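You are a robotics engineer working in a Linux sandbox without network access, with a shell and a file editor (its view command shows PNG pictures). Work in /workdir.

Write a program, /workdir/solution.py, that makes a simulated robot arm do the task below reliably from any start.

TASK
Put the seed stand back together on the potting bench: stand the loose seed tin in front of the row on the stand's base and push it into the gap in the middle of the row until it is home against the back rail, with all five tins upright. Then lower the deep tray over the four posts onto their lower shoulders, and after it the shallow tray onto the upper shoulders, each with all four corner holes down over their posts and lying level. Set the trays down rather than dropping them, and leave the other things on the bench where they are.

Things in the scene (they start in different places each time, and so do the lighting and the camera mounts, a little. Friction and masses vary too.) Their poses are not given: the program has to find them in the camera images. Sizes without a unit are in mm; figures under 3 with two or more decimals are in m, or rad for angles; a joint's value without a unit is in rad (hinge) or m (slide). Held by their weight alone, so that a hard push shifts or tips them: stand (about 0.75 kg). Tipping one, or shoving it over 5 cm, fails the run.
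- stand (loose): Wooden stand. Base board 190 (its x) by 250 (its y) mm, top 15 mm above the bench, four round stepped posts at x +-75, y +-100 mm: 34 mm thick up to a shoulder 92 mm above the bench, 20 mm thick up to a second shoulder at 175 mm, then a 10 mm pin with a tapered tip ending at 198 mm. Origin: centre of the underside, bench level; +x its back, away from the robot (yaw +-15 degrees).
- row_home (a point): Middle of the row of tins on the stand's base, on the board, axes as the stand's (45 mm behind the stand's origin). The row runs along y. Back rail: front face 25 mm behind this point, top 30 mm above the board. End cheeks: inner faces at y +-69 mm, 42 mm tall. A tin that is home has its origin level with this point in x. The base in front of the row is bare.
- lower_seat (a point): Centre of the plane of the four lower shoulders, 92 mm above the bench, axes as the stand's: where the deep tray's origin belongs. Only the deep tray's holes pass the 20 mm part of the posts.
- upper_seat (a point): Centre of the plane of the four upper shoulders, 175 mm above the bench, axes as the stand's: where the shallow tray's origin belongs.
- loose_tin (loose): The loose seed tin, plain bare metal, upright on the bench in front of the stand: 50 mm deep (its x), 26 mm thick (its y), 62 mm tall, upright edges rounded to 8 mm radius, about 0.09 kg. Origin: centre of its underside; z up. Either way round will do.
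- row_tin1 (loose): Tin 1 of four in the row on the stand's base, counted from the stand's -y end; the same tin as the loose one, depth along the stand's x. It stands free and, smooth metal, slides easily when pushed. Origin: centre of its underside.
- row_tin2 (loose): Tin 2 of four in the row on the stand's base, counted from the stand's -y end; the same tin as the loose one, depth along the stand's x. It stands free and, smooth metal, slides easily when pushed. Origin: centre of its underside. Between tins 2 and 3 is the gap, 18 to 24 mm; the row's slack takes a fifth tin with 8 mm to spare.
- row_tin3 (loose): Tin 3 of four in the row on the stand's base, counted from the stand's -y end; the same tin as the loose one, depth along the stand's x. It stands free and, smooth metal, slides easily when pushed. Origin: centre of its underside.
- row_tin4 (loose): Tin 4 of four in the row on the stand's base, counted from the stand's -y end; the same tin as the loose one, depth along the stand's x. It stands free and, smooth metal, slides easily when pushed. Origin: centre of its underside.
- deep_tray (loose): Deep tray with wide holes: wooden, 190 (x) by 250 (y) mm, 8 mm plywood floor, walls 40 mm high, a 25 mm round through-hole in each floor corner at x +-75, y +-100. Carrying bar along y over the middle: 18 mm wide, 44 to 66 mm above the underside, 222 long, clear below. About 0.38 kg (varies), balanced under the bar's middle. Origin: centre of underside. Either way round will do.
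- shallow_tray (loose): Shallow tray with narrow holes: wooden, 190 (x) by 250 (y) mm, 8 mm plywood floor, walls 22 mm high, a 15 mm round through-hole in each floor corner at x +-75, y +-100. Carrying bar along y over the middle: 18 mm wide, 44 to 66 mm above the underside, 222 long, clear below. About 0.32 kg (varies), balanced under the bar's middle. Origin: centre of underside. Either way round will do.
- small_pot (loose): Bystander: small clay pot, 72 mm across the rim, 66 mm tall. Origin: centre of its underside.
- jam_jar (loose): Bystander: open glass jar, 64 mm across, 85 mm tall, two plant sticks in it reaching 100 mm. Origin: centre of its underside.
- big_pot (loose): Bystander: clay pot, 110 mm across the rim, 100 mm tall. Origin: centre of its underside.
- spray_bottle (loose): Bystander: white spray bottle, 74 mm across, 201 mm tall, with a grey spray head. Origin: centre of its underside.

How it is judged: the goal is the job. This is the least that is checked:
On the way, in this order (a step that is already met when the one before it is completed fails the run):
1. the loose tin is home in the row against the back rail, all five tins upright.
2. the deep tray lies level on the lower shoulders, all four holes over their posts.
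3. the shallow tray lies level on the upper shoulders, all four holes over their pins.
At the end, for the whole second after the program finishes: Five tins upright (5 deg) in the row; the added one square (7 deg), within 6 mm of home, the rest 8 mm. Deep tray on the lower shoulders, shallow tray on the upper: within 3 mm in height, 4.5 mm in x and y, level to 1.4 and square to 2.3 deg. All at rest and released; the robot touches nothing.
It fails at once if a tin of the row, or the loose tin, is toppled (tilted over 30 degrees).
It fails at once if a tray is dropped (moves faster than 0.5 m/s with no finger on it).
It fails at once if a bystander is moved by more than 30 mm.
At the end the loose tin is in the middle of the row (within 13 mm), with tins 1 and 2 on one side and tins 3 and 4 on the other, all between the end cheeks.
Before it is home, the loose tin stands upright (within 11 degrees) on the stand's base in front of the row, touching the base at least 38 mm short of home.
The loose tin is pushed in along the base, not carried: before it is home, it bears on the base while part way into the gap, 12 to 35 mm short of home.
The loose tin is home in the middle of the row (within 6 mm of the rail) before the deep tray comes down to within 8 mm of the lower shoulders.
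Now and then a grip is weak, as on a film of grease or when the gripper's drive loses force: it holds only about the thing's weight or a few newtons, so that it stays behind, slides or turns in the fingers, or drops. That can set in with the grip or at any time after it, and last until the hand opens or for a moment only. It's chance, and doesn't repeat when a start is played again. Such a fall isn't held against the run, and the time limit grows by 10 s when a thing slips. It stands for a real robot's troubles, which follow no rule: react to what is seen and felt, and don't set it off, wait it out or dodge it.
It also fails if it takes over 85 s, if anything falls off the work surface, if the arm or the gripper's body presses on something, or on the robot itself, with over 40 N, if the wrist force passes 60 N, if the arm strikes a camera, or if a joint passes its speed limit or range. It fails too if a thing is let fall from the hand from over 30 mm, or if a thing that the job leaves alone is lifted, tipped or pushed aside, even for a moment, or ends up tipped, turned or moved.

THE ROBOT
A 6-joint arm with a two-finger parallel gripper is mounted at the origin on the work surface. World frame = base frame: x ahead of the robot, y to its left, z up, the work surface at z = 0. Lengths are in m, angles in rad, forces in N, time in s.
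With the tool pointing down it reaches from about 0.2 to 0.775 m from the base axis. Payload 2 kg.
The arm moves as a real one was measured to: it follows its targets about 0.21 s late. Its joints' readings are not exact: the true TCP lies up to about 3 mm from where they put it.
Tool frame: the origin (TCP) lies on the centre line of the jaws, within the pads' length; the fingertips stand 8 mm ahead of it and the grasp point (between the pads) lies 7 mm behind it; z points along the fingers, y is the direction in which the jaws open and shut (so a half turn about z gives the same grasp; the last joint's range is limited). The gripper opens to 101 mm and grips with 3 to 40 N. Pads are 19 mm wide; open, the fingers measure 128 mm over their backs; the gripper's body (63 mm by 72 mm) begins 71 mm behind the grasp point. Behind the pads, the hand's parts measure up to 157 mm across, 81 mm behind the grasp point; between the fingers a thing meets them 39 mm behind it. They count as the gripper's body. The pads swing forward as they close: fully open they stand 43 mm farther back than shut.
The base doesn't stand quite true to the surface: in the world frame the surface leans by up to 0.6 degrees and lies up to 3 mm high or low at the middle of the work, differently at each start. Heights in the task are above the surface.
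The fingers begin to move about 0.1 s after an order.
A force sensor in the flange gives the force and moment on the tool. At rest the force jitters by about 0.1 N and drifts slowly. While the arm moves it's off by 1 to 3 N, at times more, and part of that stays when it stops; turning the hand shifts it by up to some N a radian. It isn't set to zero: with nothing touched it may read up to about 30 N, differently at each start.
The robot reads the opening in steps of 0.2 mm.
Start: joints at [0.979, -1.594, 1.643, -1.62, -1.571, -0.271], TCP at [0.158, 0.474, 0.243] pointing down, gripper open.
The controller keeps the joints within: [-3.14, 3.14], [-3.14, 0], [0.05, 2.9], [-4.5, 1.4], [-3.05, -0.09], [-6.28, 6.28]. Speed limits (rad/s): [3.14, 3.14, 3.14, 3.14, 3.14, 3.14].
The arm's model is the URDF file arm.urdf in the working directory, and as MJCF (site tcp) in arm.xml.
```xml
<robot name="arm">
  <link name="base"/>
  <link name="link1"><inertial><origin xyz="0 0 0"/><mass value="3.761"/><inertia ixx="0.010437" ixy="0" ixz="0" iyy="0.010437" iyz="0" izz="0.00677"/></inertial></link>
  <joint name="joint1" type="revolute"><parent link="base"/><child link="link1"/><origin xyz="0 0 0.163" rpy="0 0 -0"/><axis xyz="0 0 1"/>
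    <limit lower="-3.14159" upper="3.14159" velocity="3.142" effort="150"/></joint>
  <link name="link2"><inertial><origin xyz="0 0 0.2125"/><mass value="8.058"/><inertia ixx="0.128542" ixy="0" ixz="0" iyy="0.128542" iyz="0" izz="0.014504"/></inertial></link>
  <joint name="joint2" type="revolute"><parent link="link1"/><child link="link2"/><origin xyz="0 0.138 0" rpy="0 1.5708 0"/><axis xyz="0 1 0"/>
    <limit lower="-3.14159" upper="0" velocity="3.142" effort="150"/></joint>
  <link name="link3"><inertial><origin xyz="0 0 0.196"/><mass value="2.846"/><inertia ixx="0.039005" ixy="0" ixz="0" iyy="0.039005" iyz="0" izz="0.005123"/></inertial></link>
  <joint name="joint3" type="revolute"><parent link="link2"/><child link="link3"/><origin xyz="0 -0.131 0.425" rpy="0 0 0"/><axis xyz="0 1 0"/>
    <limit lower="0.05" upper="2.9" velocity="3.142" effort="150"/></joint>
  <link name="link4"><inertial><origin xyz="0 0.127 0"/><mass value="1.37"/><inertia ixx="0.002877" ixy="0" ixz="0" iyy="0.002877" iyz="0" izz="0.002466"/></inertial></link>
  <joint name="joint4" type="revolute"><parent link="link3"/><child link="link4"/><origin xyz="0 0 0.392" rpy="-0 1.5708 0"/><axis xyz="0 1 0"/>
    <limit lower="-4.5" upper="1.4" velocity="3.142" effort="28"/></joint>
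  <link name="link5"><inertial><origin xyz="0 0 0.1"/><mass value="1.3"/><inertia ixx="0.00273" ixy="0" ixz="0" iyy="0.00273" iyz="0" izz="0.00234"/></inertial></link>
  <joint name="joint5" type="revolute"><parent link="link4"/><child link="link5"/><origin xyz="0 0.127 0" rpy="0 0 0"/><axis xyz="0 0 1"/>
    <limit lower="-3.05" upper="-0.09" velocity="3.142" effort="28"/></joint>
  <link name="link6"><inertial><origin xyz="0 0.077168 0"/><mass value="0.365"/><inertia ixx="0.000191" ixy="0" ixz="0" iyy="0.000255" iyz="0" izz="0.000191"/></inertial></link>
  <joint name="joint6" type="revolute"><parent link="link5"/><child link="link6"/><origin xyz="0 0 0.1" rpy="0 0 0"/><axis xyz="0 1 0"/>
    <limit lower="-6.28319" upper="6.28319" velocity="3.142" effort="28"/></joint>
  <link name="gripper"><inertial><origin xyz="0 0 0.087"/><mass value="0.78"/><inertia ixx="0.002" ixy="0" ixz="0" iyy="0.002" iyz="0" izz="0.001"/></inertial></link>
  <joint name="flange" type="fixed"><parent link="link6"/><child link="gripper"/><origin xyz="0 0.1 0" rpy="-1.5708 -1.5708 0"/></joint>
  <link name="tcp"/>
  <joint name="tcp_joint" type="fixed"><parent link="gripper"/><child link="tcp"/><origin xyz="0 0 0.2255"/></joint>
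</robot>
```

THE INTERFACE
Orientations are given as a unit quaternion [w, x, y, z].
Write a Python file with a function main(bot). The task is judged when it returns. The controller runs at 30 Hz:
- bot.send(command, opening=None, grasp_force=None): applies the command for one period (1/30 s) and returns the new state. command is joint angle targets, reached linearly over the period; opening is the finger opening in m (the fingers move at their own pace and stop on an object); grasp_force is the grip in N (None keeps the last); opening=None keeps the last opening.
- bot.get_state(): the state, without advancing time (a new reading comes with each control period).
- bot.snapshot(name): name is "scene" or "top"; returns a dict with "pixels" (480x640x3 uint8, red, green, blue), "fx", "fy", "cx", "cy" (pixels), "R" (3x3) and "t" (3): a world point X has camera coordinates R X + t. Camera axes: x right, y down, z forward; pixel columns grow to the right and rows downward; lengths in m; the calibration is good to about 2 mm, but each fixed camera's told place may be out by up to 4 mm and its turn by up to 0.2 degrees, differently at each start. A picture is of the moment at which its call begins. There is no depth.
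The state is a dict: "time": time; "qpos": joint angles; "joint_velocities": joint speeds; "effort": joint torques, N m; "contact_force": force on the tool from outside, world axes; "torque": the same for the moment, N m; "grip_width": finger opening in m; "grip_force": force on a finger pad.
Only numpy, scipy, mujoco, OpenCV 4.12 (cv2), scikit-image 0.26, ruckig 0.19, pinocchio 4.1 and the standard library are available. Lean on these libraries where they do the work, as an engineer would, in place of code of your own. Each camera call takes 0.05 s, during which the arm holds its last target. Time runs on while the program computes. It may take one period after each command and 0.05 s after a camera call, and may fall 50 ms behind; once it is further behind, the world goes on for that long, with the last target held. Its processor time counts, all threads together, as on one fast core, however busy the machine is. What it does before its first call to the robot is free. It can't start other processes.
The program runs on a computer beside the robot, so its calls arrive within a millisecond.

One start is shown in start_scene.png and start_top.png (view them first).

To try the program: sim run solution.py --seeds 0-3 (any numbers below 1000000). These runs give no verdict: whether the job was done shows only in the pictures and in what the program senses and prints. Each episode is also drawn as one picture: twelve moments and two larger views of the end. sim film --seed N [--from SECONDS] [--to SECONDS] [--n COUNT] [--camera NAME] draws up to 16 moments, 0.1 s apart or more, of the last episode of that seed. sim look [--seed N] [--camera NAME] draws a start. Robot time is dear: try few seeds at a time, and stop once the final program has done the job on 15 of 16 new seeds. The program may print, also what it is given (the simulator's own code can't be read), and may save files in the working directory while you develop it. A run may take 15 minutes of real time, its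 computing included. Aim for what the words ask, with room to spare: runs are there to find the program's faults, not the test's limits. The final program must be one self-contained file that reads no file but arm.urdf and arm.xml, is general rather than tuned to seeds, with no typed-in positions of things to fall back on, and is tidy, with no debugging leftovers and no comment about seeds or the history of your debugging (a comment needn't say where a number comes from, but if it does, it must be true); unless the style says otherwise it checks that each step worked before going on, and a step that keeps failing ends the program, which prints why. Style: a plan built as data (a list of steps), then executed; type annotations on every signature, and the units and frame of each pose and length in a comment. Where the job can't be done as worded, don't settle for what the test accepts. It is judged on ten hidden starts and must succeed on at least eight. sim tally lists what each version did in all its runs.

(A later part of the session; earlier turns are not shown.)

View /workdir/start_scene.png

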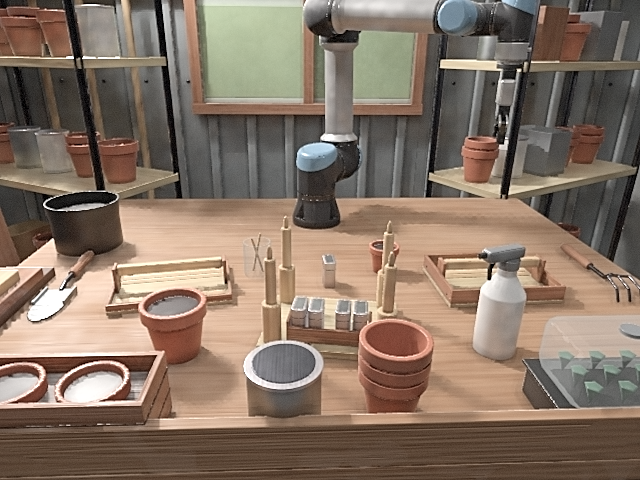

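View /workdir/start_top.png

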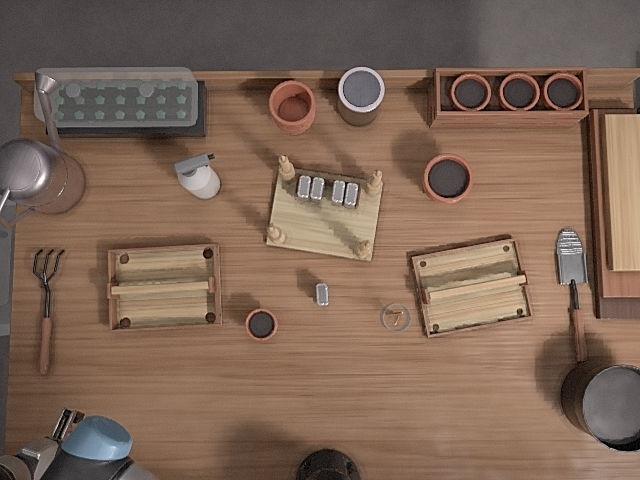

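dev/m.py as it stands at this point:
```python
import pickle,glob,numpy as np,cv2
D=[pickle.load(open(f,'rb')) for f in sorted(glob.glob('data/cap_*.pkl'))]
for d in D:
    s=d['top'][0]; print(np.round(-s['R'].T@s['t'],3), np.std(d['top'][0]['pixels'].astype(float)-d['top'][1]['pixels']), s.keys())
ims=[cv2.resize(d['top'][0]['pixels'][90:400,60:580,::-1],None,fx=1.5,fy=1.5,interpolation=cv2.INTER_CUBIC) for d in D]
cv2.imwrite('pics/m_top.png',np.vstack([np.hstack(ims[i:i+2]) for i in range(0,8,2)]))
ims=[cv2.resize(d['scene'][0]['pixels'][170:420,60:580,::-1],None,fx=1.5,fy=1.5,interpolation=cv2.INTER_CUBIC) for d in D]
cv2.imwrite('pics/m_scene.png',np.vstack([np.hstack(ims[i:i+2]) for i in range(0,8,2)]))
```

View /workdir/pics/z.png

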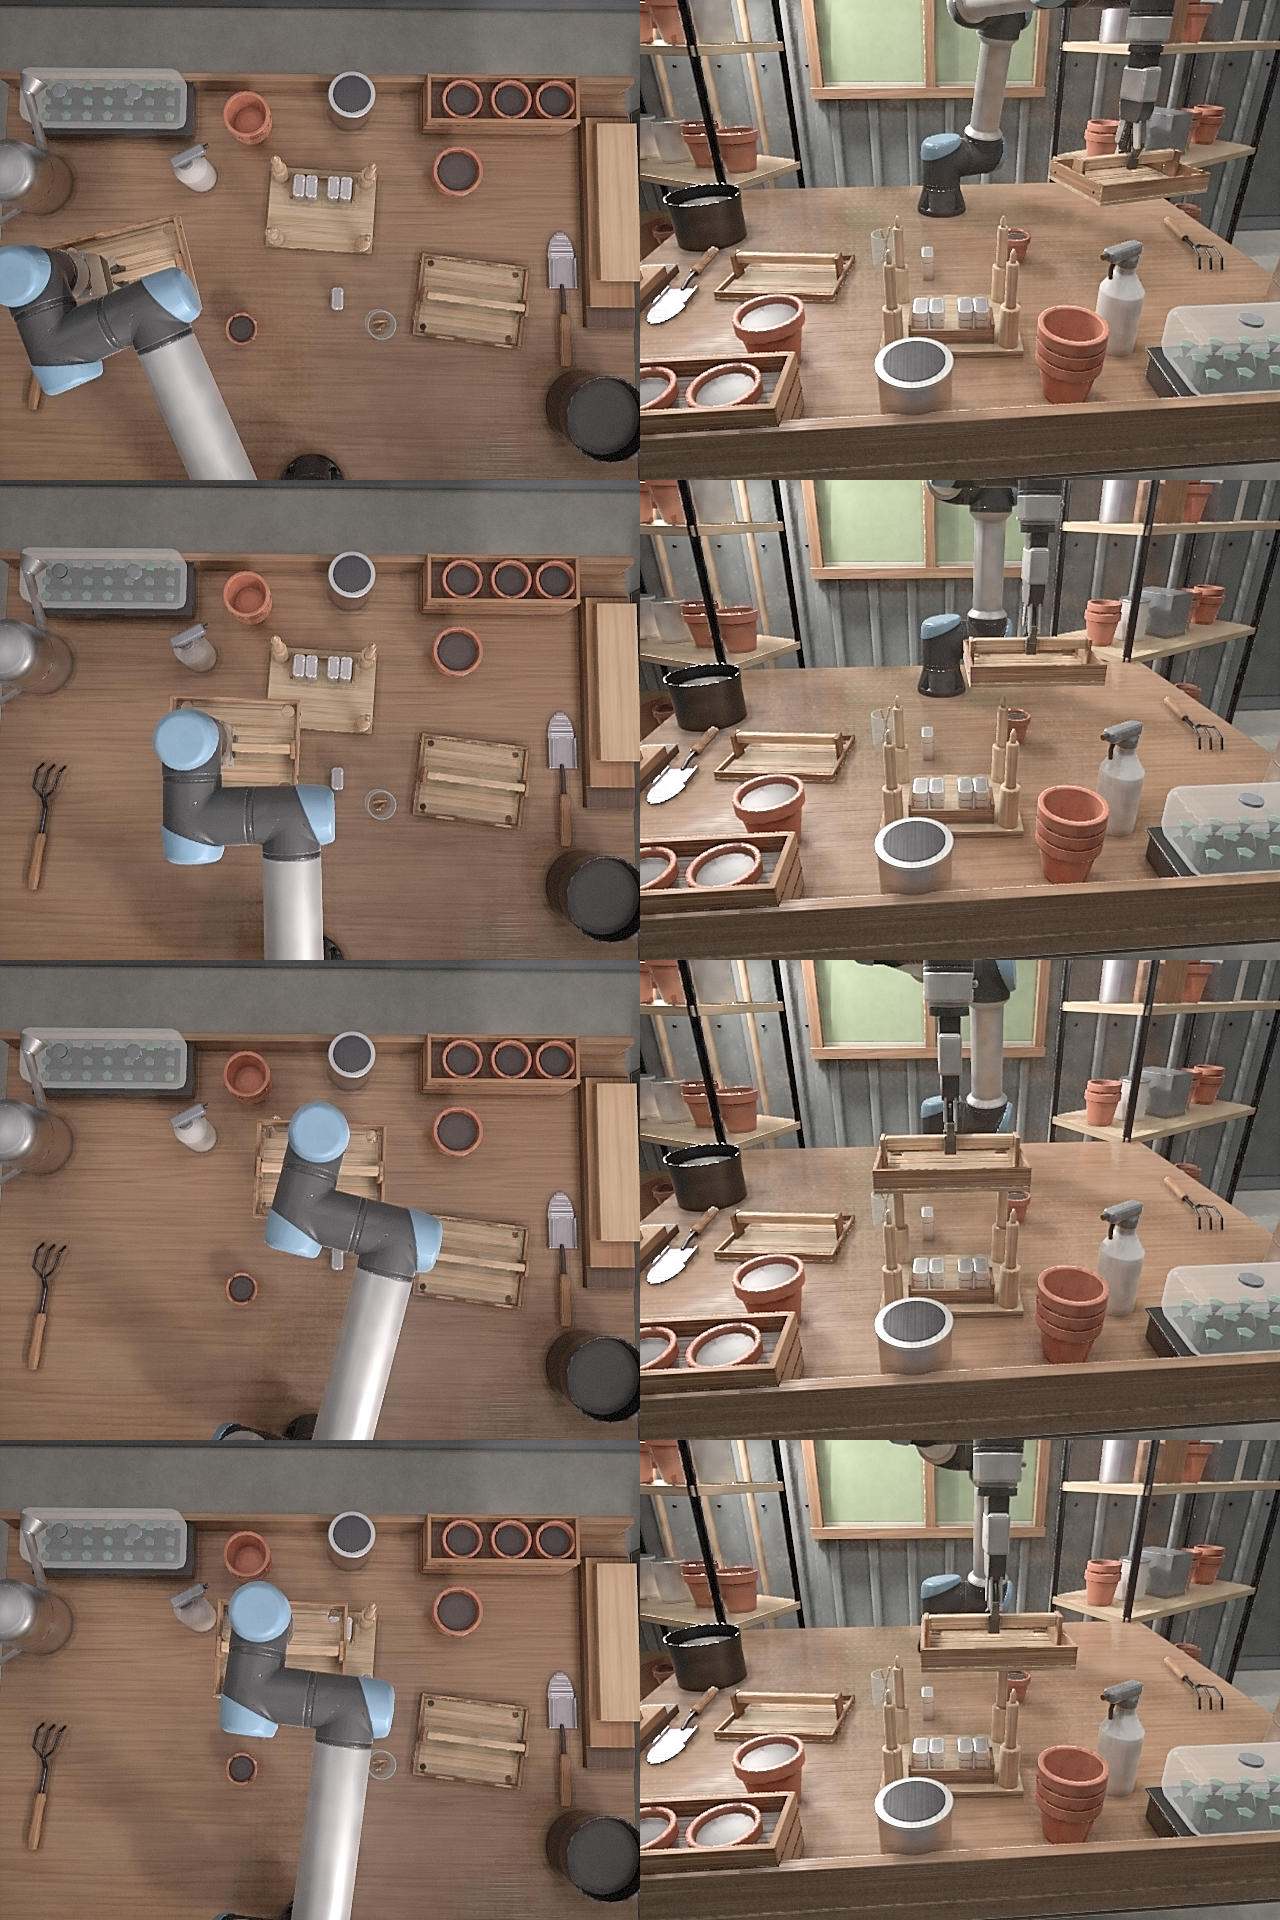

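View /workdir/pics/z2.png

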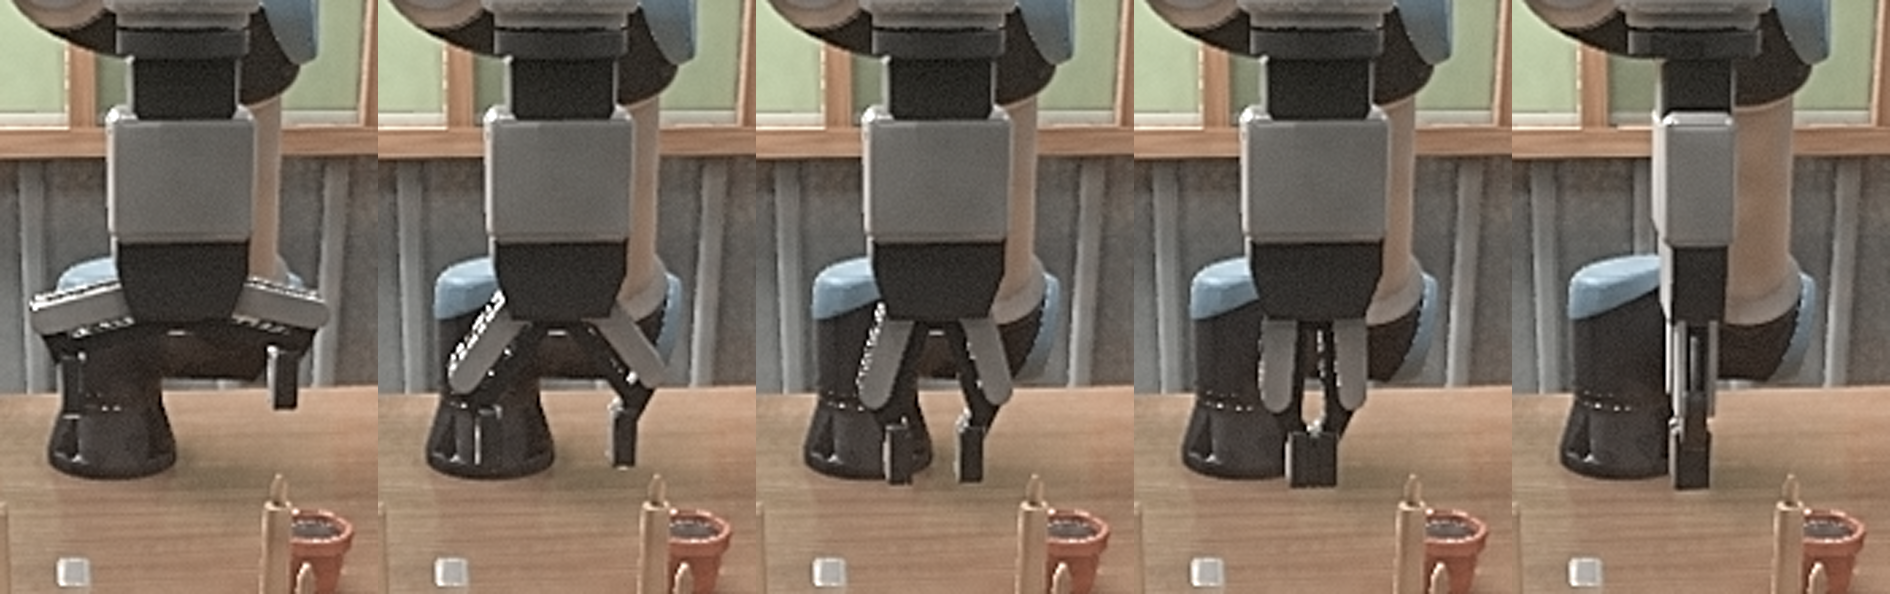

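```bash
cd /workdir; cat > dev/lag.py <<'E'
import pickle,numpy as np
from scipy.optimize import least_squares
log,shots=pickle.load(open('data/probe.pk','rb'))
t=np.array([l[2]['time'] for l in log]);u=np.array([l[1] for l in log]);y=np.array([l[2]['qpos'] for l in log])
T=np.arange(t[0],t[-1],.002)
from scipy.signal import lfilter
for j in (0,1,2,3,5):
    def f(p):
        x=np.interp(T-p[0],t,u[:,j])-u[0,j]
        for tau in p[1:]:
            a=np.exp(-.002/tau); x=lfilter([1-a],[1,-a],x)
        return np.interp(t,T,x)+u[0,j]-y[:,j]
    o=least_squares(f,[.05,.1,.03],bounds=(0.001,1)); print(j,o.x.round(3),o.fun.std())
E
python dev/lag.py; for s in $(seq 10 25); do sim look --seed $s --camera top; done | awk '{print $2}' > /tmp/l.txt; python - <<'E'
import cv2,numpy as np
ims=[cv2.imread(f.strip())[110:390,80:560] for f in open('/tmp/l.txt')]
cv2.imwrite('/workdir/pics/z.png',np.vstack([np.hstack(ims[i:i+4]) for i in range(0,16,4)]))
E
```

View /workdir/pics/z.png

```text
0 [0.042 0.105 0.058] 9.230852643177843e-05
1 [0.044 0.106 0.055] 0.00033864917610576154
2 [0.04  0.108 0.057] 0.00024297933641553645
3 [0.035 0.108 0.062] 0.0002381312996851373
5 [0.037 0.108 0.06 ] 1.906599384087692e-05
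```

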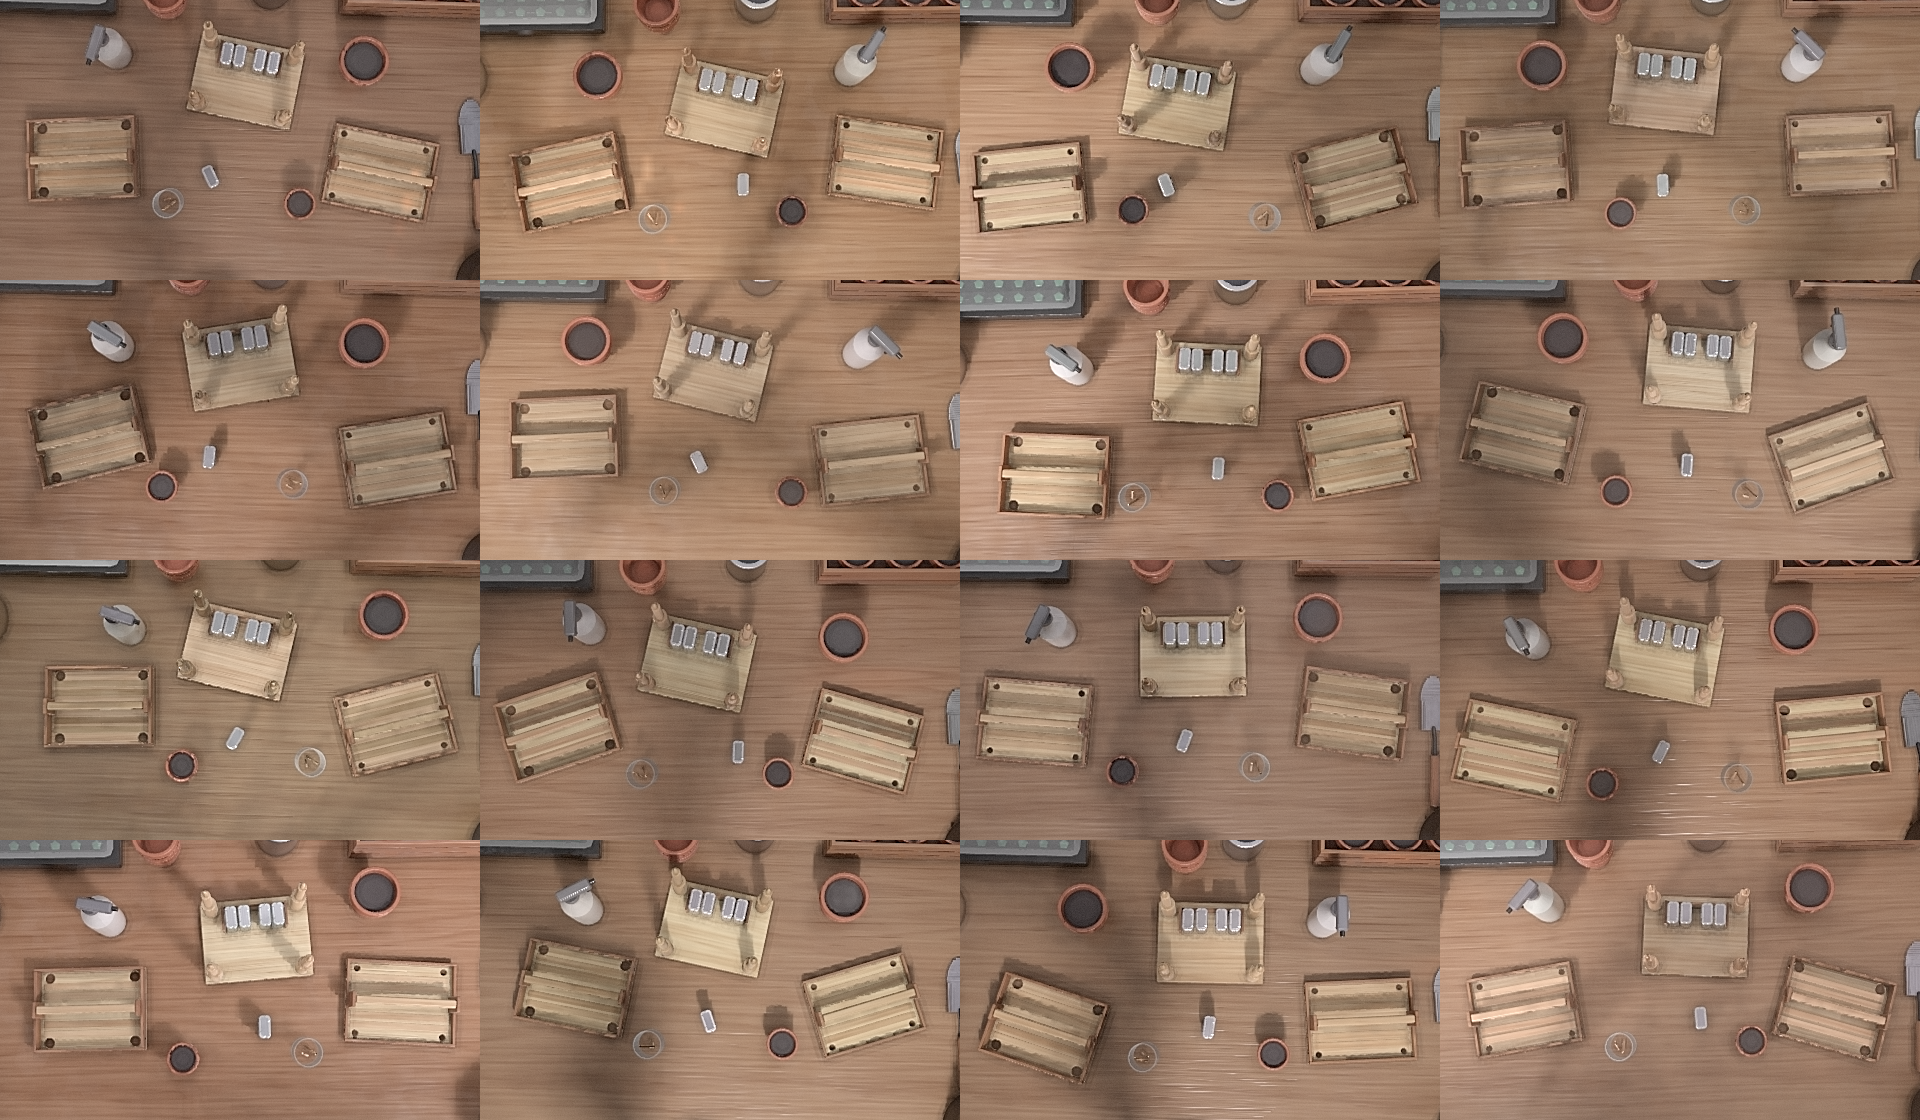

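```bash
cd /workdir; cat > dev/part1.py <<'E'
"""Put the seed stand together: push the loose tin into the row, then seat both trays.

Units are m, rad, N and s unless a comment says otherwise. A pose is a 4x4 matrix.
Frames:
  base   the robot's base, the frame of the interface.
  bench  near the base frame, but with z = 0 on the bench top as the cameras see it.
  body   a thing's own frame: origin at the centre of its underside, z up.
  hand   origin at the TCP, z back along the fingers (up), y along the jaws' travel.
"""
from __future__ import annotations

from dataclasses import dataclass
from functools import partial
from itertools import product
from typing import Any, Callable, Iterable, Sequence

import cv2
import mujoco
import numpy as np
from ruckig import InputParameter, Ruckig, Synchronization, Trajectory
from scipy.optimize import least_squares
from scipy.spatial.transform import Rotation

Array = np.ndarray
Pose = np.ndarray

# ---------------------------------------------------------------- the things

# Stand: m, stand frame.
BOARD_HALF = (0.095, 0.125)
BOARD_TOP = 0.015
POSTS = [(x, y) for x in (-0.075, 0.075) for y in (-0.1, 0.1)]
LOWER_SEAT, UPPER_SEAT, PIN_TIP = 0.092, 0.175, 0.198
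POST_STEPS = [(0.017, BOARD_TOP, LOWER_SEAT), (0.010, LOWER_SEAT, UPPER_SEAT),
              (0.005, UPPER_SEAT, 0.190)]  # radius, from height, to height
ROW_X, RAIL_X, RAIL_TOP = 0.045, 0.070, 0.045
CHEEK_Y, CHEEK_TOP = 0.069, 0.057
# Tins: m, tin frame.
TIN_HALF = (0.025, 0.013)
TIN_HEIGHT, TIN_CORNER = 0.062, 0.008
# Trays: m, tray frame. Their outline and hole pattern are the stand's.
FLOOR, WALL = 0.008, 0.006
BAR_HALF = (0.009, 0.111)
BAR_BOTTOM, BAR_TOP = 0.044, 0.066
UPRIGHT_HALF = 0.017
WALL_TOP = {"deep_tray": 0.040, "shallow_tray": 0.022}
HOLE_RADIUS = {"deep_tray": 0.0125, "shallow_tray": 0.0075}

TRAYS = ("deep_tray", "shallow_tray")
ROW = ("row_tin1", "row_tin2", "row_tin3", "row_tin4")
TIN = "loose_tin"
CAMERAS = ("top", "scene")
REACH = (0.2, 0.775)  # m from the base axis, tool pointing down


class StepFailed(Exception):
    """A step did not work; the message says why."""


def pose(x: float = 0.0, y: float = 0.0, z: float = 0.0,
         yaw: float = 0.0, pitch: float = 0.0, roll: float = 0.0) -> Pose:
    """The pose with this position (m) and these z-y-x angles (rad)."""
    result = np.eye(4)
    result[:3, :3] = Rotation.from_euler("ZYX", [yaw, pitch, roll]).as_matrix()
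    result[:3, 3] = x, y, z
    return result


def coordinates(frame: Pose) -> Array:
    """The inverse of pose(): x, y, z (m), yaw, pitch, roll (rad)."""
    return np.r_[frame[:3, 3], Rotation.from_matrix(frame[:3, :3]).as_euler("ZYX")]


def relative(frame: Pose, other: Pose) -> Pose:
    """The pose of `other` in `frame`; both are given in one common frame."""
    return np.linalg.solve(frame, other)


def transform(frame: Pose, points: Array) -> Array:
    """Points (m) given in `frame`, expressed in the frame that `frame` is given in."""
    return points @ frame[:3, :3].T + frame[:3, 3]


def facing(frame: Pose, yaw: float) -> Pose:
    """`frame` or its half turn about z, whichever heads nearer to `yaw` (rad, same frame)."""
    ahead = frame[0, 0] * np.cos(yaw) + frame[1, 0] * np.sin(yaw) >= 0
    return frame if ahead else frame @ pose(yaw=np.pi)


def tilt(frame: Pose) -> float:
    """The angle (rad) between the z axis of `frame` and that of the frame it is given in."""
    return float(np.arccos(np.clip(frame[2, 2], -1, 1)))


# ---------------------------------------------------------------- models for the cameras

SAMPLES = 4  # points on one probe, a short piece of edge that is measured as a whole


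class Shape:
    """A thing's visible edges and the solids that can hide edges (m, body frame)."""

    def __init__(self, channel: str, cameras: Sequence[str] = CAMERAS) -> None:
        self.channel = channel
        self.cameras = cameras
        self.points = np.empty((0, SAMPLES, 3))
        self.tangents = np.empty((0, SAMPLES, 3))
        self.radii = np.empty(0)  # signed; not zero where a probe is a post's silhouette
        self.solids: list[dict[str, Any]] = []
        self.tags = []  # DEV

    def curve(self, corners: Any, radius: float = 0.0, probe: float = 0.012) -> None:
        """Add the polyline through `corners`, cut into probes about `probe` m long."""
        corners = np.array(corners, float)
        run = np.r_[0, np.cumsum(np.linalg.norm(np.diff(corners, axis=0), axis=1))]
        count = max(1, round(run[-1] / probe))
        marks = np.linspace(0, run[-1], count * SAMPLES + 1)
        knots = np.stack([np.interp(marks, run, axis) for axis in corners.T], -1)
        steps = np.diff(knots, axis=0)
        tangents = steps / np.linalg.norm(steps, axis=1, keepdims=True)
        self.points = np.r_[self.points, (knots[:-1] + steps / 2).reshape(count, SAMPLES, 3)]
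        self.tangents = np.r_[self.tangents, tangents.reshape(count, SAMPLES, 3)]
        self.radii = np.r_[self.radii, np.full(count, radius)]
        self.tags += [str(np.round(corners.mean(0) * 1e3).astype(int).tolist()) + (' r%g' % (radius * 1e3) if radius else '') + (' o' if len(corners) > 2 else '')] * count  # DEV

    def rectangle(self, half: Sequence[float], z: float) -> None:
        """Add a level rectangle around the z axis."""
        ring = [(-1, -1), (1, -1), (1, 1), (-1, 1), (-1, -1)]
        for side in zip(ring, ring[1:]):
            self.curve([(i * half[0], j * half[1], z) for i, j in side])

    def ring(self, centre: Sequence[float], radius: float,
             stretch: Sequence[float] = (0.0, 0.0)) -> None:
        """Add a level circle, its quarters moved apart by `stretch` to a rounded rectangle."""
        angles = (np.arange(33) + 0.5) * np.pi / 16
        unit = np.c_[np.cos(angles), np.sin(angles), np.zeros(33)]
        self.curve(centre + radius * unit + np.sign(unit) * [*stretch, 0], probe=0.008)

    def box(self, low: Sequence[float], high: Sequence[float]) -> None:
        """Add a solid box between two corners, a little thinner so it hides no own edge."""
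        self.solids.append(dict(type=mujoco.mjtGeom.mjGEOM_BOX, pos=np.add(low, high) / 2,
                                size=np.abs(np.subtract(high, low)) / 2 - 0.0003))


def cylinder(start: Sequence[float], end: Sequence[float], radius: float) -> dict[str, Any]:
    """A solid cylinder between two points (m, in the frame of the body it is put on)."""
    return dict(type=mujoco.mjtGeom.mjGEOM_CYLINDER, fromto=[*start, *end], size=[radius, 0, 0])


def stand_shape() -> Shape:
    shape = Shape("luma")
    shape.rectangle(BOARD_HALF, BOARD_TOP)
    shape.box((-BOARD_HALF[0], -BOARD_HALF[1], 0), (*BOARD_HALF, BOARD_TOP))
    shape.box((RAIL_X, -CHEEK_Y, BOARD_TOP), (RAIL_X + 0.008, CHEEK_Y, RAIL_TOP))
    for (x, y), (radius, low, high) in product(POSTS, POST_STEPS):
        for side in (-1, 1):
            shape.curve([(x, y, low + 0.003), (x, y, high - 0.002)], side * radius)
        shape.solids.append(cylinder((x, y, low), (x, y, high - 0.0003), radius - 0.0003))
        if high <= UPPER_SEAT:
            shape.ring((x, y, high), radius)
    return shape


def tin_shape() -> Shape:
    shape = Shape("blue", ("top",))
    shape.ring((0, 0, TIN_HEIGHT), TIN_CORNER, np.subtract(TIN_HALF, TIN_CORNER))
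    shape.box((-TIN_HALF[0], -TIN_HALF[1], 0), (*TIN_HALF, TIN_HEIGHT))
    return shape


def tray_shape(name: str) -> Shape:
    shape = Shape("luma")
    top = WALL_TOP[name]
    (x, y), inner = BOARD_HALF, np.subtract(BOARD_HALF, WALL)
    for half, z in ((BOARD_HALF, 0), (BOARD_HALF, top), (inner, top), (inner, FLOOR),
                    (BAR_HALF, BAR_TOP)):
        shape.rectangle(half, z)
    for i, j in product((-1, 1), repeat=2):
        shape.curve([(i * x, j * y, 0), (i * x, j * y, top)], probe=0.008)
    for post in POSTS:
        shape.ring((*post, FLOOR), HOLE_RADIUS[name])
    shape.box((-x, -y, 0), (x, y, FLOOR))
    shape.box((-BAR_HALF[0], -BAR_HALF[1], BAR_BOTTOM), (*BAR_HALF, BAR_TOP))
    for side in (-1, 1):
        shape.box((side * inner[0], -y, 0), (side * x, y, top))
        shape.box((-x, side * inner[1], 0), (x, side * y, top))
        shape.box((-UPRIGHT_HALF, side * BAR_HALF[1], 0), (UPRIGHT_HALF, side * inner[1], BAR_TOP))
    return shape


SHAPES = {"stand": stand_shape(), **{name: tray_shape(name) for name in TRAYS},
          **{name: tin_shape() for name in (*ROW, TIN)}}
# Generous hulls of the arm's links: m, link frames.
ARM_HULLS = {
    "link2": [cylinder((0, 0, -0.06), (0, 0, 0.49), 0.066)],
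    "link3": [cylinder((0, 0, 0), (0, 0, 0.392), 0.046),
              cylinder((0, -0.062, 0.392), (0, 0.07, 0.392), 0.044)],
    "link4": [cylinder((0, 0.05, 0), (0, 0.127, 0), 0.044),
              cylinder((0, 0.127, -0.062), (0, 0.127, 0.06), 0.044)],
    "link5": [cylinder((0, 0, 0.05), (0, 0, 0.1), 0.044),
              cylinder((0, -0.062, 0.1), (0, 0.1, 0.1), 0.044)],
    "gripper": [cylinder((0, 0, 0), (0, 0, 0.15), 0.044),
                dict(type=mujoco.mjtGeom.mjGEOM_BOX, pos=[0, 0, 0.19], size=[0.016, 0.04, 0.046])],
}


class Sightlines:
    """Tells which points a camera can see past the arm and the known things."""

    def __init__(self) -> None:
        spec = mujoco.MjSpec.from_file("arm.xml")
        for link, hulls in ARM_HULLS.items():
            for hull in hulls:
                spec.body(link).add_geom(**hull)
        for name, shape in SHAPES.items():
            body = spec.worldbody.add_body(name=name, mocap=True, pos=[0, 0, -1])
            for solid in shape.solids:
                body.add_geom(**solid)
        self.model = spec.compile()
        self.data = mujoco.MjData(self.model)

    def arrange(self, joints: Array, poses: dict[str, Pose]) -> None:
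        """Set the joints (rad) and the things (bench frame; "bench" itself in the base frame)."""
        self.data.qpos[:] = joints
        for index, name in enumerate(SHAPES):
            frame = poses["bench"] @ poses.get(name, pose(z=-1))
            self.data.mocap_pos[index] = frame[:3, 3]
            mujoco.mju_mat2Quat(self.data.mocap_quat[index], frame[:3, :3].ravel())
        mujoco.mj_kinematics(self.model, self.data)

    def clear(self, eye: Array, points: Array) -> Array:
        """Whether each of `points` is in sight from `eye` (m, base frame)."""
        rays = points.reshape(-1, 3) - eye
        length = np.linalg.norm(rays, axis=1)
        hit, geoms = np.empty(len(rays)), np.empty(len(rays), np.int32)
        mujoco.mj_multiRay(self.model, self.data, eye, (rays / length[:, None]).ravel(), None,
                           True, -1, geoms, hit, None, len(rays), 10.0)
        return ((hit < 0) | (hit > length - 0.002)).reshape(points.shape[:-1])


# ---------------------------------------------------------------- seeing

class Picture:
    """One camera's picture, the mean of some snapshots, split into the channels used."""

    def __init__(self, shots: Sequence[dict[str, Any]]) -> None:
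        shot = shots[0]
        self.focal = np.array([shot["fx"], shot["fy"]])  # pixels
        self.centre = np.array([shot["cx"], shot["cy"]])  # pixels
        self.told = np.eye(4)  # the camera's told pose, base frame
        self.told[:3, :3] = np.transpose(shot["R"])
        self.told[:3, 3] = -self.told[:3, :3] @ shot["t"]
        rgb = sum(each["pixels"].astype(np.float32) for each in shots) / len(shots)
        rgb = cv2.GaussianBlur(rgb, (0, 0), 0.6)
        red, green, blue = cv2.split(cv2.log(rgb + 20))
        self.channels = {"luma": cv2.log(cv2.cvtColor(rgb, cv2.COLOR_RGB2GRAY) + 20),
                         "blue": blue,
                         "grey": blue - red,  # high on bare metal
                         "pale": green - 0.65 * red - 0.35 * blue}  # high on pale wood

    def project(self, points: Array) -> Array:
        """Pixel positions of `points` (m, camera frame)."""
        return points[..., :2] / points[..., 2:] * self.focal + self.centre

    def sample(self, channel: str, pixels: Array) -> Array:
        """A channel's values at pixel positions."""
        table = pixels.reshape(len(pixels), -1, 2).astype(np.float32)
        values = cv2.remap(self.channels[channel], table, None, cv2.INTER_CUBIC,
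                           borderMode=cv2.BORDER_REPLICATE)
        return values.reshape(pixels.shape[:-1])


@dataclass
class Probes:
    """A thing's probes in one picture, with the edge strength across each of them."""
    camera: str
    name: str
    points: Array    # middles: m, body frame
    pixels: Array    # where the middles were expected: pixels
    normals: Array   # unit vectors in the picture
    offsets: Array   # where the strength was taken: pixels along the normals
    strength: Array  # per probe and offset: change of log brightness per pixel
    tags: Any = None  # DEV


PROFILE_STEP = 0.25  # pixels
EDGE_NOISE = 0.3     # pixels
FAINT_EDGE = 0.04    # change of log brightness per pixel
# How far a pose may be out: x, y, z (m), yaw, pitch, roll (rad), in its own frame.
CAMERA_DOUBT = (0.0025, 0.0025, 0.0025, 0.002, 0.002, 0.002)
BENCH_DOUBT = (0, 0, 0.004, 0, 0.006, 0.006)
LYING_DOUBT = (0.01, 0.01, 0, 0.1, 0, 0)
FREE_DOUBT = (0.005, 0.005, 0.005, 0.02, 0.02, 0.05)
MAP_STEP = 0.0025  # m per cell of an overhead map


def cells(xs: Array, ys: Array, z: float) -> Array:
    """The level grid of points with these coordinates (m)."""
    return np.stack(np.broadcast_arrays(xs[:, None], ys[None, :], z), -1)


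def spread(*spans: tuple[float, float]) -> Array:
    """Every combination of offsets, each given as (how far either way, step)."""
    axes = [np.arange(-round(far / step), round(far / step) + 1) * step for far, step in spans]
    return np.stack(np.meshgrid(*axes, indexing="ij"), -1).reshape(-1, len(spans))


class Eyes:
    """Finds the things in the overhead picture and measures them by their edges in both."""

    def __init__(self) -> None:
        self.sightlines = Sightlines()
        self.pictures: dict[str, Picture] = {}
        self.joints = np.zeros(6)
        # Things in the bench frame; "bench" and the cameras in the base frame.
        self.poses: dict[str, Pose] = {"bench": pose()}

    def show(self, pictures: dict[str, Picture], joints: Array) -> None:
        """Take in new pictures, made with the arm at `joints` (rad)."""
        self.pictures, self.joints = pictures, joints
        for camera, picture in pictures.items():
            self.poses.setdefault(camera, picture.told)

    def project(self, camera: str, points: Array) -> Array:
        """Pixel positions of `points` (m, bench frame)."""
        view = relative(self.poses[camera], self.poses["bench"])
        return self.pictures[camera].project(transform(view, points))

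    # Finding: templates slid over overhead maps.

    def overhead(self, channel: str, grid: Array) -> Array:
        """A channel of the top picture on `grid` (m, bench frame), less its median."""
        values = self.pictures["top"].sample(channel, self.project("top", grid))
        return values - np.median(values[::4, ::4])

    def metal(self, grid: Array) -> Array:
        """How much each cell of `grid` (m, bench frame) looks like a tin's lid, 0 to 1."""
        grey = np.clip(self.overhead("grey", grid) / 0.3, 0, 1)
        return grey * np.clip(self.overhead("blue", grid) / 0.2, 0, 1)

    @staticmethod
    def match_patch(image: Array, grid: Array, half: Sequence[float],
                    yaws: Array) -> tuple[float, float, float, float]:
        """The best rectangle bright in `image` and dark around: score, x, y (m), yaw (rad)."""
        margin = 0.012
        size = int(np.hypot(*half) / MAP_STEP + margin / MAP_STEP) + 1
        axis = np.arange(-size, size + 1) * MAP_STEP
        best = (-np.inf, 0.0, 0.0, 0.0)
        reachable = np.hypot(grid[..., 0], grid[..., 1]) < REACH[1]
        for yaw in yaws:
            local = np.abs(transform(pose(yaw=-yaw), cells(axis, axis, 0))[..., :2])
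            depth = (local - half).max(-1)
            inside = np.clip(0.5 - depth / MAP_STEP, 0, 1)
            around = (depth > 0.002) & (depth < margin)
            kernel = (inside / inside.sum() - around / around.sum()).astype(np.float32)
            _, score, _, (j, i) = cv2.minMaxLoc(cv2.filter2D(image, -1, kernel) * reachable)
            best = max(best, (score, grid[i, j, 0], grid[i, j, 1], yaw))
        return best

    def find_stand(self) -> None:
        """Find the stand by its row of tins, and the tins in the row."""
        grid = cells(np.arange(*REACH, MAP_STEP), np.arange(-REACH[1], REACH[1], MAP_STEP),
                     BOARD_TOP + TIN_HEIGHT)
        score, x, y, yaw = self.match_patch(self.metal(grid), grid, (TIN_HALF[0], CHEEK_Y - 0.003),
                                            np.radians(np.arange(-20, 21, 4)))
        print('row score', score)  # DEV
        if score < 0.4:
            raise StepFailed("no row of tins in the picture")
        self.poses["stand"] = pose(x, y, 0, yaw) @ pose(-ROW_X)
        self.snap("stand", ("top",), x=(0.008, 0.001), y=(0.008, 0.001), yaw=(0.08, 0.008))
        for name, y in zip(ROW, (-0.0535, -0.0245, 0.0245, 0.0535)):
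            self.poses[name] = self.poses["stand"] @ pose(ROW_X, y, BOARD_TOP)
        for name in ROW:
            self.snap(name, ("top",), x=(0.003, 0.001), y=(0.005, 0.001), yaw=(0.06, 0.03))

    def find_tin(self, floor: float, xs: Sequence[float], ys: Sequence[float]) -> float:
        """Look for the loose tin, upright at height `floor`, between these x and y (m, stand
        frame). Returns how much the best place looks like a lid, 0 to 1."""
        stand = self.poses["stand"]
        grid = cells(np.arange(*xs, MAP_STEP), np.arange(*ys, MAP_STEP), floor + TIN_HEIGHT)
        score, x, y, yaw = self.match_patch(self.metal(transform(stand, grid)), grid, TIN_HALF,
                                            np.radians(np.arange(-90, 90, 7.5)))
        self.poses[TIN] = stand @ pose(x, y, floor, yaw)
        self.snap(TIN, ("top",), x=(0.004, 0.001), y=(0.004, 0.001), yaw=(0.12, 0.03))
        return score

    def find_trays(self, names: Sequence[str]) -> None:
        """Find the trays that lie flat on the bench, by the dark holes in their corners."""
        grid = cells(np.arange(0, REACH[1] + 0.1, MAP_STEP),
                     np.arange(-REACH[1], REACH[1], MAP_STEP), FLOOR)
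        luma = self.overhead("luma", grid)
        distance = np.linalg.norm(cells(*[np.arange(-8, 9) * MAP_STEP] * 2, 0), axis=-1)
        holes = {}
        for name in TRAYS:
            inside = np.clip((HOLE_RADIUS[name] - distance) / MAP_STEP, 0, 1)
            around = np.clip(1.5 - abs(distance - HOLE_RADIUS[name] - 0.003) / MAP_STEP, 0, 1)
            kernel = (around / around.sum() - inside / inside.sum()).astype(np.float32)
            holes[name] = cv2.dilate(cv2.filter2D(luma, -1, kernel), np.ones((3, 3)))
        any_hole = np.maximum(*holes.values())
        pad = 52  # cells from a tray's centre to a hole, rounded up
        padded = np.pad(any_hole, pad)
        rows, columns = any_hole.shape
        yaws = np.radians(np.arange(-90, 90, 2))
        corners = [np.rint(np.array(POSTS) @ pose(yaw=yaw)[:2, :2].T / MAP_STEP).astype(int)
                   for yaw in yaws]
        weakest = np.array([np.minimum.reduce(
            [padded[pad + i:pad + i + rows, pad + j:pad + j + columns] for i, j in four])
            for four in corners])
        score = weakest.max(0) * (np.hypot(grid[..., 0], grid[..., 1]) < REACH[1])
        taken = [self.poses[name][:2, 3] for name in ("stand", *TRAYS)
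                 if name in self.poses and name not in names]
        found = []
        for _ in names:
            for centre in taken:
                score[np.linalg.norm(grid[..., :2] - centre, axis=-1) < 0.17] = 0
            i, j = np.unravel_index(score.argmax(), score.shape)
            print('tray score', score[i, j])  # DEV
            if score[i, j] < 0.12:
                raise StepFailed(f"no {' or '.join(names)} lies flat on the bench")
            turn = weakest[:, i, j].argmax()
            at = tuple((corners[turn] + [i, j]).T)
            width = (holes["deep_tray"][at] - holes["shallow_tray"][at]).mean()
            print('  width', width)  # DEV
            found.append((width, pose(*grid[i, j, :2], 0, yaws[turn])))
            taken.append(grid[i, j, :2])
        for name, (_, frame) in zip(names, sorted(found, key=lambda each: -each[0])):
            self.poses[name] = frame
            self.snap(name, ("top",), x=(0.006, 0.001), y=(0.006, 0.001), yaw=(0.04, 0.008))

    # Measuring: model edges drawn onto the edges in the pictures.

    def probes(self, name: str, cameras: Iterable[str], reach: float) -> list[Probes]:
        """Edge strength within `reach` pixels of the edges of `name` that are in sight."""
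        shape, bench = SHAPES[name], self.poses["bench"]
        self.sightlines.arrange(self.joints, self.poses)
        offsets = np.arange(-reach, reach + PROFILE_STEP / 2, PROFILE_STEP)
        result = []
        for camera in (each for each in cameras if each in shape.cameras):
            picture, body = self.pictures[camera], self.poses[name]
            eye = relative(bench @ body, self.poses[camera])[:3, 3]
            across = np.cross(shape.points - eye, [0, 0, 1])
            across /= np.linalg.norm(across, axis=-1, keepdims=True)
            points = shape.points + shape.radii[:, None, None] * across
            pixels = self.project(camera, transform(body, points))
            along = self.project(camera, transform(body, points + 0.001 * shape.tangents)) - pixels
            scale = np.linalg.norm(along, axis=-1, keepdims=True)  # pixels per mm
            normals = along[..., ::-1] * [1, -1] / (scale + 1e-9)
            ends = transform(bench @ body, points[:, [0, -1]])
            keep = (self.sightlines.clear(self.poses[camera][:3, 3].copy(), ends).all(1)
                    & (scale.min((1, 2)) > 0.15)
                    & (np.abs(pixels - [320, 240]) < [312, 232]).all((1, 2)))
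            if not keep.any():
                continue
            marks = np.arange(-reach - 0.5, reach + 0.6, PROFILE_STEP)
            lines = pixels[keep, :, None] + marks[:, None] * normals[keep, :, None]
            profile = picture.sample(shape.channel, lines).mean(1)
            span = round(1 / PROFILE_STEP)
            middles, normal = points[keep].mean(1), normals[keep].mean(1)
            result.append(Probes(
                camera, name, middles, self.project(camera, transform(body, middles)),
                normal / np.linalg.norm(normal, axis=1, keepdims=True), offsets,
                np.abs(profile[:, span:] - profile[:, :-span])))
            result[-1].tags = np.array(shape.tags)[keep]  # DEV
        return result

    def shifts(self, sets: Sequence[Probes], poses: dict[str, Pose]) -> Array:
        """How far each probe lies along its normal (pixels) with the things at `poses`."""
        parts = []
        for each in sets:
            view = relative(poses[each.camera], poses["bench"] @ poses[each.name])
            pixels = self.pictures[each.camera].project(transform(view, each.points))
            parts.append(((pixels - each.pixels) * each.normals).sum(1))
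        return np.concatenate(parts)

    def slopes(self, sets: Sequence[Probes], unknowns: Sequence[tuple[str, int]]) -> Array:
        """Pixels each probe shifts per unit of each (pose's name, coordinate's index)."""
        nudge = 1e-5
        return np.stack([
            self.shifts(sets, {**self.poses, name: self.poses[name] @ pose(*nudge * np.eye(6)[i])})
            for name, i in unknowns], 1) / nudge

    def snap(self, name: str, cameras: Sequence[str], moving: str | None = None,
             **spans: tuple[float, float]) -> float:
        """Try a grid of moves (m, rad, own frame) of `name`, or of `moving`, and make the one
        that lays the edges of `name` best on the pictures'. Returns that match, 0 to 1."""
        moving = moving or name
        axes = [("x", "y", "z", "yaw", "pitch", "roll").index(axis) for axis in spans]
        reach = 14.0
        sets = self.probes(name, cameras, reach)
        if not sets:
            raise StepFailed(f"{name} is out of sight")
        match = np.tanh(np.concatenate([each.strength for each in sets]) / (4 * FAINT_EDGE))
        moves = spread(*spans.values())
        shifts = (moves @ self.slopes(sets, [(moving, i) for i in axes]).T).astype(np.float32)
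        rows = np.broadcast_to(np.arange(len(match), dtype=np.float32), shifts.shape)
        scores = cv2.remap(match, (shifts + reach) / PROFILE_STEP, rows.copy(),
                           cv2.INTER_NEAREST).mean(1)
        best = dict(zip(spans, moves[scores.argmax()]))
        self.poses[moving] = self.poses[moving] @ pose(**best)
        return float(scores.max())

    def refine(self, doubts: dict[str, Sequence[float]], names: Sequence[str],
               cameras: Sequence[str] = CAMERAS) -> dict[str, float]:
        """Adjust the poses in `doubts` to the edges of `names` by robust least squares.
        Returns for each name the share of its probes that lie on an edge."""
        unknowns = [(name, i) for name, doubt in doubts.items() for i in np.flatnonzero(doubt)]
        sigma = np.array([doubts[name][i] for name, i in unknowns])
        total = np.zeros(len(unknowns))  # moves so far, in standard deviations
        for reach in (2.0, 1.5, 1.25):
            sets = [each for name in names for each in self.probes(name, cameras, reach)]
            if not sets:
                raise StepFailed(f"{' and '.join(names)} out of sight")
            strength = np.concatenate([each.strength for each in sets])
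            peak = strength.argmax(1)
            inner = np.clip(peak, 1, strength.shape[1] - 2)
            before, top, after = (strength[np.arange(len(peak)), inner + k] for k in (-1, 0, 1))
            between = (before - after) / np.minimum(2 * (before - 2 * top + after), -1e-9)
            found = sets[0].offsets[inner] + np.clip(between, -0.5, 0.5) * PROFILE_STEP
            weight = (peak == inner) * top ** 2 / (top ** 2 + FAINT_EDGE ** 2)
            slopes = self.slopes(sets, unknowns) * sigma
            step = robust_solve(slopes / EDGE_NOISE, found / EDGE_NOISE, weight, total)
            total += step
            for (name, i), amount in zip(unknowns, step * sigma):
                self.poses[name] = self.poses[name] @ pose(*amount * np.eye(6)[i])
        on_edge = (weight > 0.5) & (np.abs(found - slopes @ step) < 0.7)
        owner = np.concatenate([[each.name] * len(each.points) for each in sets])
        self.last = (sets, found - slopes @ step, weight)  # DEV
        return {name: float(on_edge[owner == name].sum() / max(1, (owner == name).sum()))
                for name in names}

    def survey(self) -> dict[str, float]:
        """Find everything, then fit the things, the bench's lean and both cameras together."""
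        self.find_stand()
        print('tin score', self.find_tin(0, (-0.42, -BOARD_HALF[0]), (-0.3, 0.3)))  # DEV
        self.find_trays(TRAYS)
        self.snap("stand", ("scene",), "scene", pitch=(0.024, 0.001), roll=(0.024, 0.001))
        seen = self.poses["scene"]
        self.poses["scene"] = self.pictures["scene"].told
        return {}


def robust_solve(slopes: Array, found: Array, weight: Array, total: Array) -> Array:
    """The step for which slopes @ step is near `found` (Cauchy loss, by reweighting) while
    total + step stays near zero. All in standard deviations."""
    step = np.zeros(len(total))
    for scale in (6, 4, 3, 2, 1.5, 1.5, 1.5, 1.5):
        weighted = slopes.T * (weight / (1 + ((found - slopes @ step) / scale) ** 2))
        step = np.linalg.solve(weighted @ slopes + np.eye(len(step)), weighted @ found - total)
    return step
E
python - <<'E'
import re
s=open('/workdir/dev/part1.py').read()
s=s.replace('''        seen = self.poses["scene"]
        self.poses["scene"] = self.pictures["scene"].told
        return {}
''','''        turned = coordinates(relative(self.pictures["scene"].told, self.poses["scene"]))
        doubts = {"bench": BENCH_DOUBT, **dict.fromkeys(CAMERAS, CAMERA_DOUBT),
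                  **dict.fromkeys(SHAPES, LYING_DOUBT)}
        return self.refine(doubts, list(SHAPES), moved={"scene": turned})
''')
s=s.replace('''               cameras: Sequence[str] = CAMERAS) -> dict[str, float]:
        """Adjust the poses in `doubts` to the edges of `names` by robust least squares.
''','''               moved: dict[str, Array] | None = None) -> dict[str, float]:
        """Adjust the poses in `doubts` to the edges of `names` by robust least squares;
        `moved` holds moves (m, rad, own frame) already made from the most likely poses.
''')
s=s.replace('''        total = np.zeros(len(unknowns))  # moves so far, in standard deviations
''','''        total = np.array([(moved or {}).get(name, np.zeros(6))[i] for name, i in unknowns]) / sigma
''').replace("self.probes(name, cameras, reach)]","self.probes(name, CAMERAS, reach)]")
open('/workdir/dev/part1.py','w').write(s)
E
cat > dev/t1.py <<'E'
import sys,pickle,glob,time; sys.path.insert(0,'dev')
from part1 import *
from collections import defaultdict
np.set_printoptions(suppress=True,precision=1,linewidth=150)
U=np.array([1e3]*3+[57.3]*3)
def draw(E,cam,shot,box,k=4):
    x0,y0,x1,y1=box
    im=cv2.resize(shot['pixels'][y0:y1,x0:x1,::-1],None,fx=k,fy=k,interpolation=cv2.INTER_CUBIC)
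    sets,r,w=E.last;i=0
    for s in sets:
        n=len(s.points)
        if s.camera==cam:
            for p,nn,rr,ww in zip(E.project(cam,transform(E.poses[s.name],s.points)),s.normals,r[i:i+n],w[i:i+n]):
                q=(p-[x0,y0]+.5)*k-.5;t=nn[::-1]*[1,-1]*3
                cv2.line(im,tuple(((q-t)*16).astype(int)),tuple(((q+t)*16).astype(int)),(0,255,0) if ww>.5 and abs(rr)<.7 else (0,0,255),1,cv2.LINE_AA,4)
        i+=n
    return im
if __name__=='__main__':
  D=[pickle.load(open(f,'rb')) for f in sorted(glob.glob('data/cap_*.pkl'))]
  st=defaultdict(list)
  for k,d in enumerate(D):
    E=Eyes();t=time.process_time()
    E.show({c:Picture(d[c][:2]) for c in CAMERAS},d['state']['qpos'])
    r=E.survey();print(k,'time',time.process_time()-t,np.round(np.array(list(r.values()))*100))
    print(' bench',coordinates(E.poses['bench'])*U)
    for c in CAMERAS: print(' ',c,np.round(coordinates(relative(E.pictures[c].told,E.poses[c]))*U,2).tolist())
    print(' stand',coordinates(E.poses['stand'])*U,[ (coordinates(relative(E.poses['stand'],E.poses[n]))*U)[[0,1,3]] for n in ROW])
    sets,r,w=E.last;i=0
    for s in sets:
        for j,tg in enumerate(s.tags): st[(s.camera,s.name[:7],tg)].append((k,r[i+j],w[i+j]))
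        i+=len(s.points)
    if k==int(sys.argv[1]): cv2.imwrite('pics/z.png',np.vstack([draw(E,'top',d['top'][0],(80,140,570,350)),draw(E,'scene',d['scene'][0],(80,190,570,380))]))
  if len(sys.argv)>2:
   for key in sorted(st):
    a=np.array(st[key]);g=a[a[:,2]>.5]
    if len(a)>12 and len(g): print(key,len(a),'good %.2f mean %.2f sd %.2f'%(len(g)/len(a),np.median(g[:,1]),g[:,1].std()))
E
OMP_NUM_THREADS=1 OPENBLAS_NUM_THREADS=1 python dev/t1.py 4 s
```

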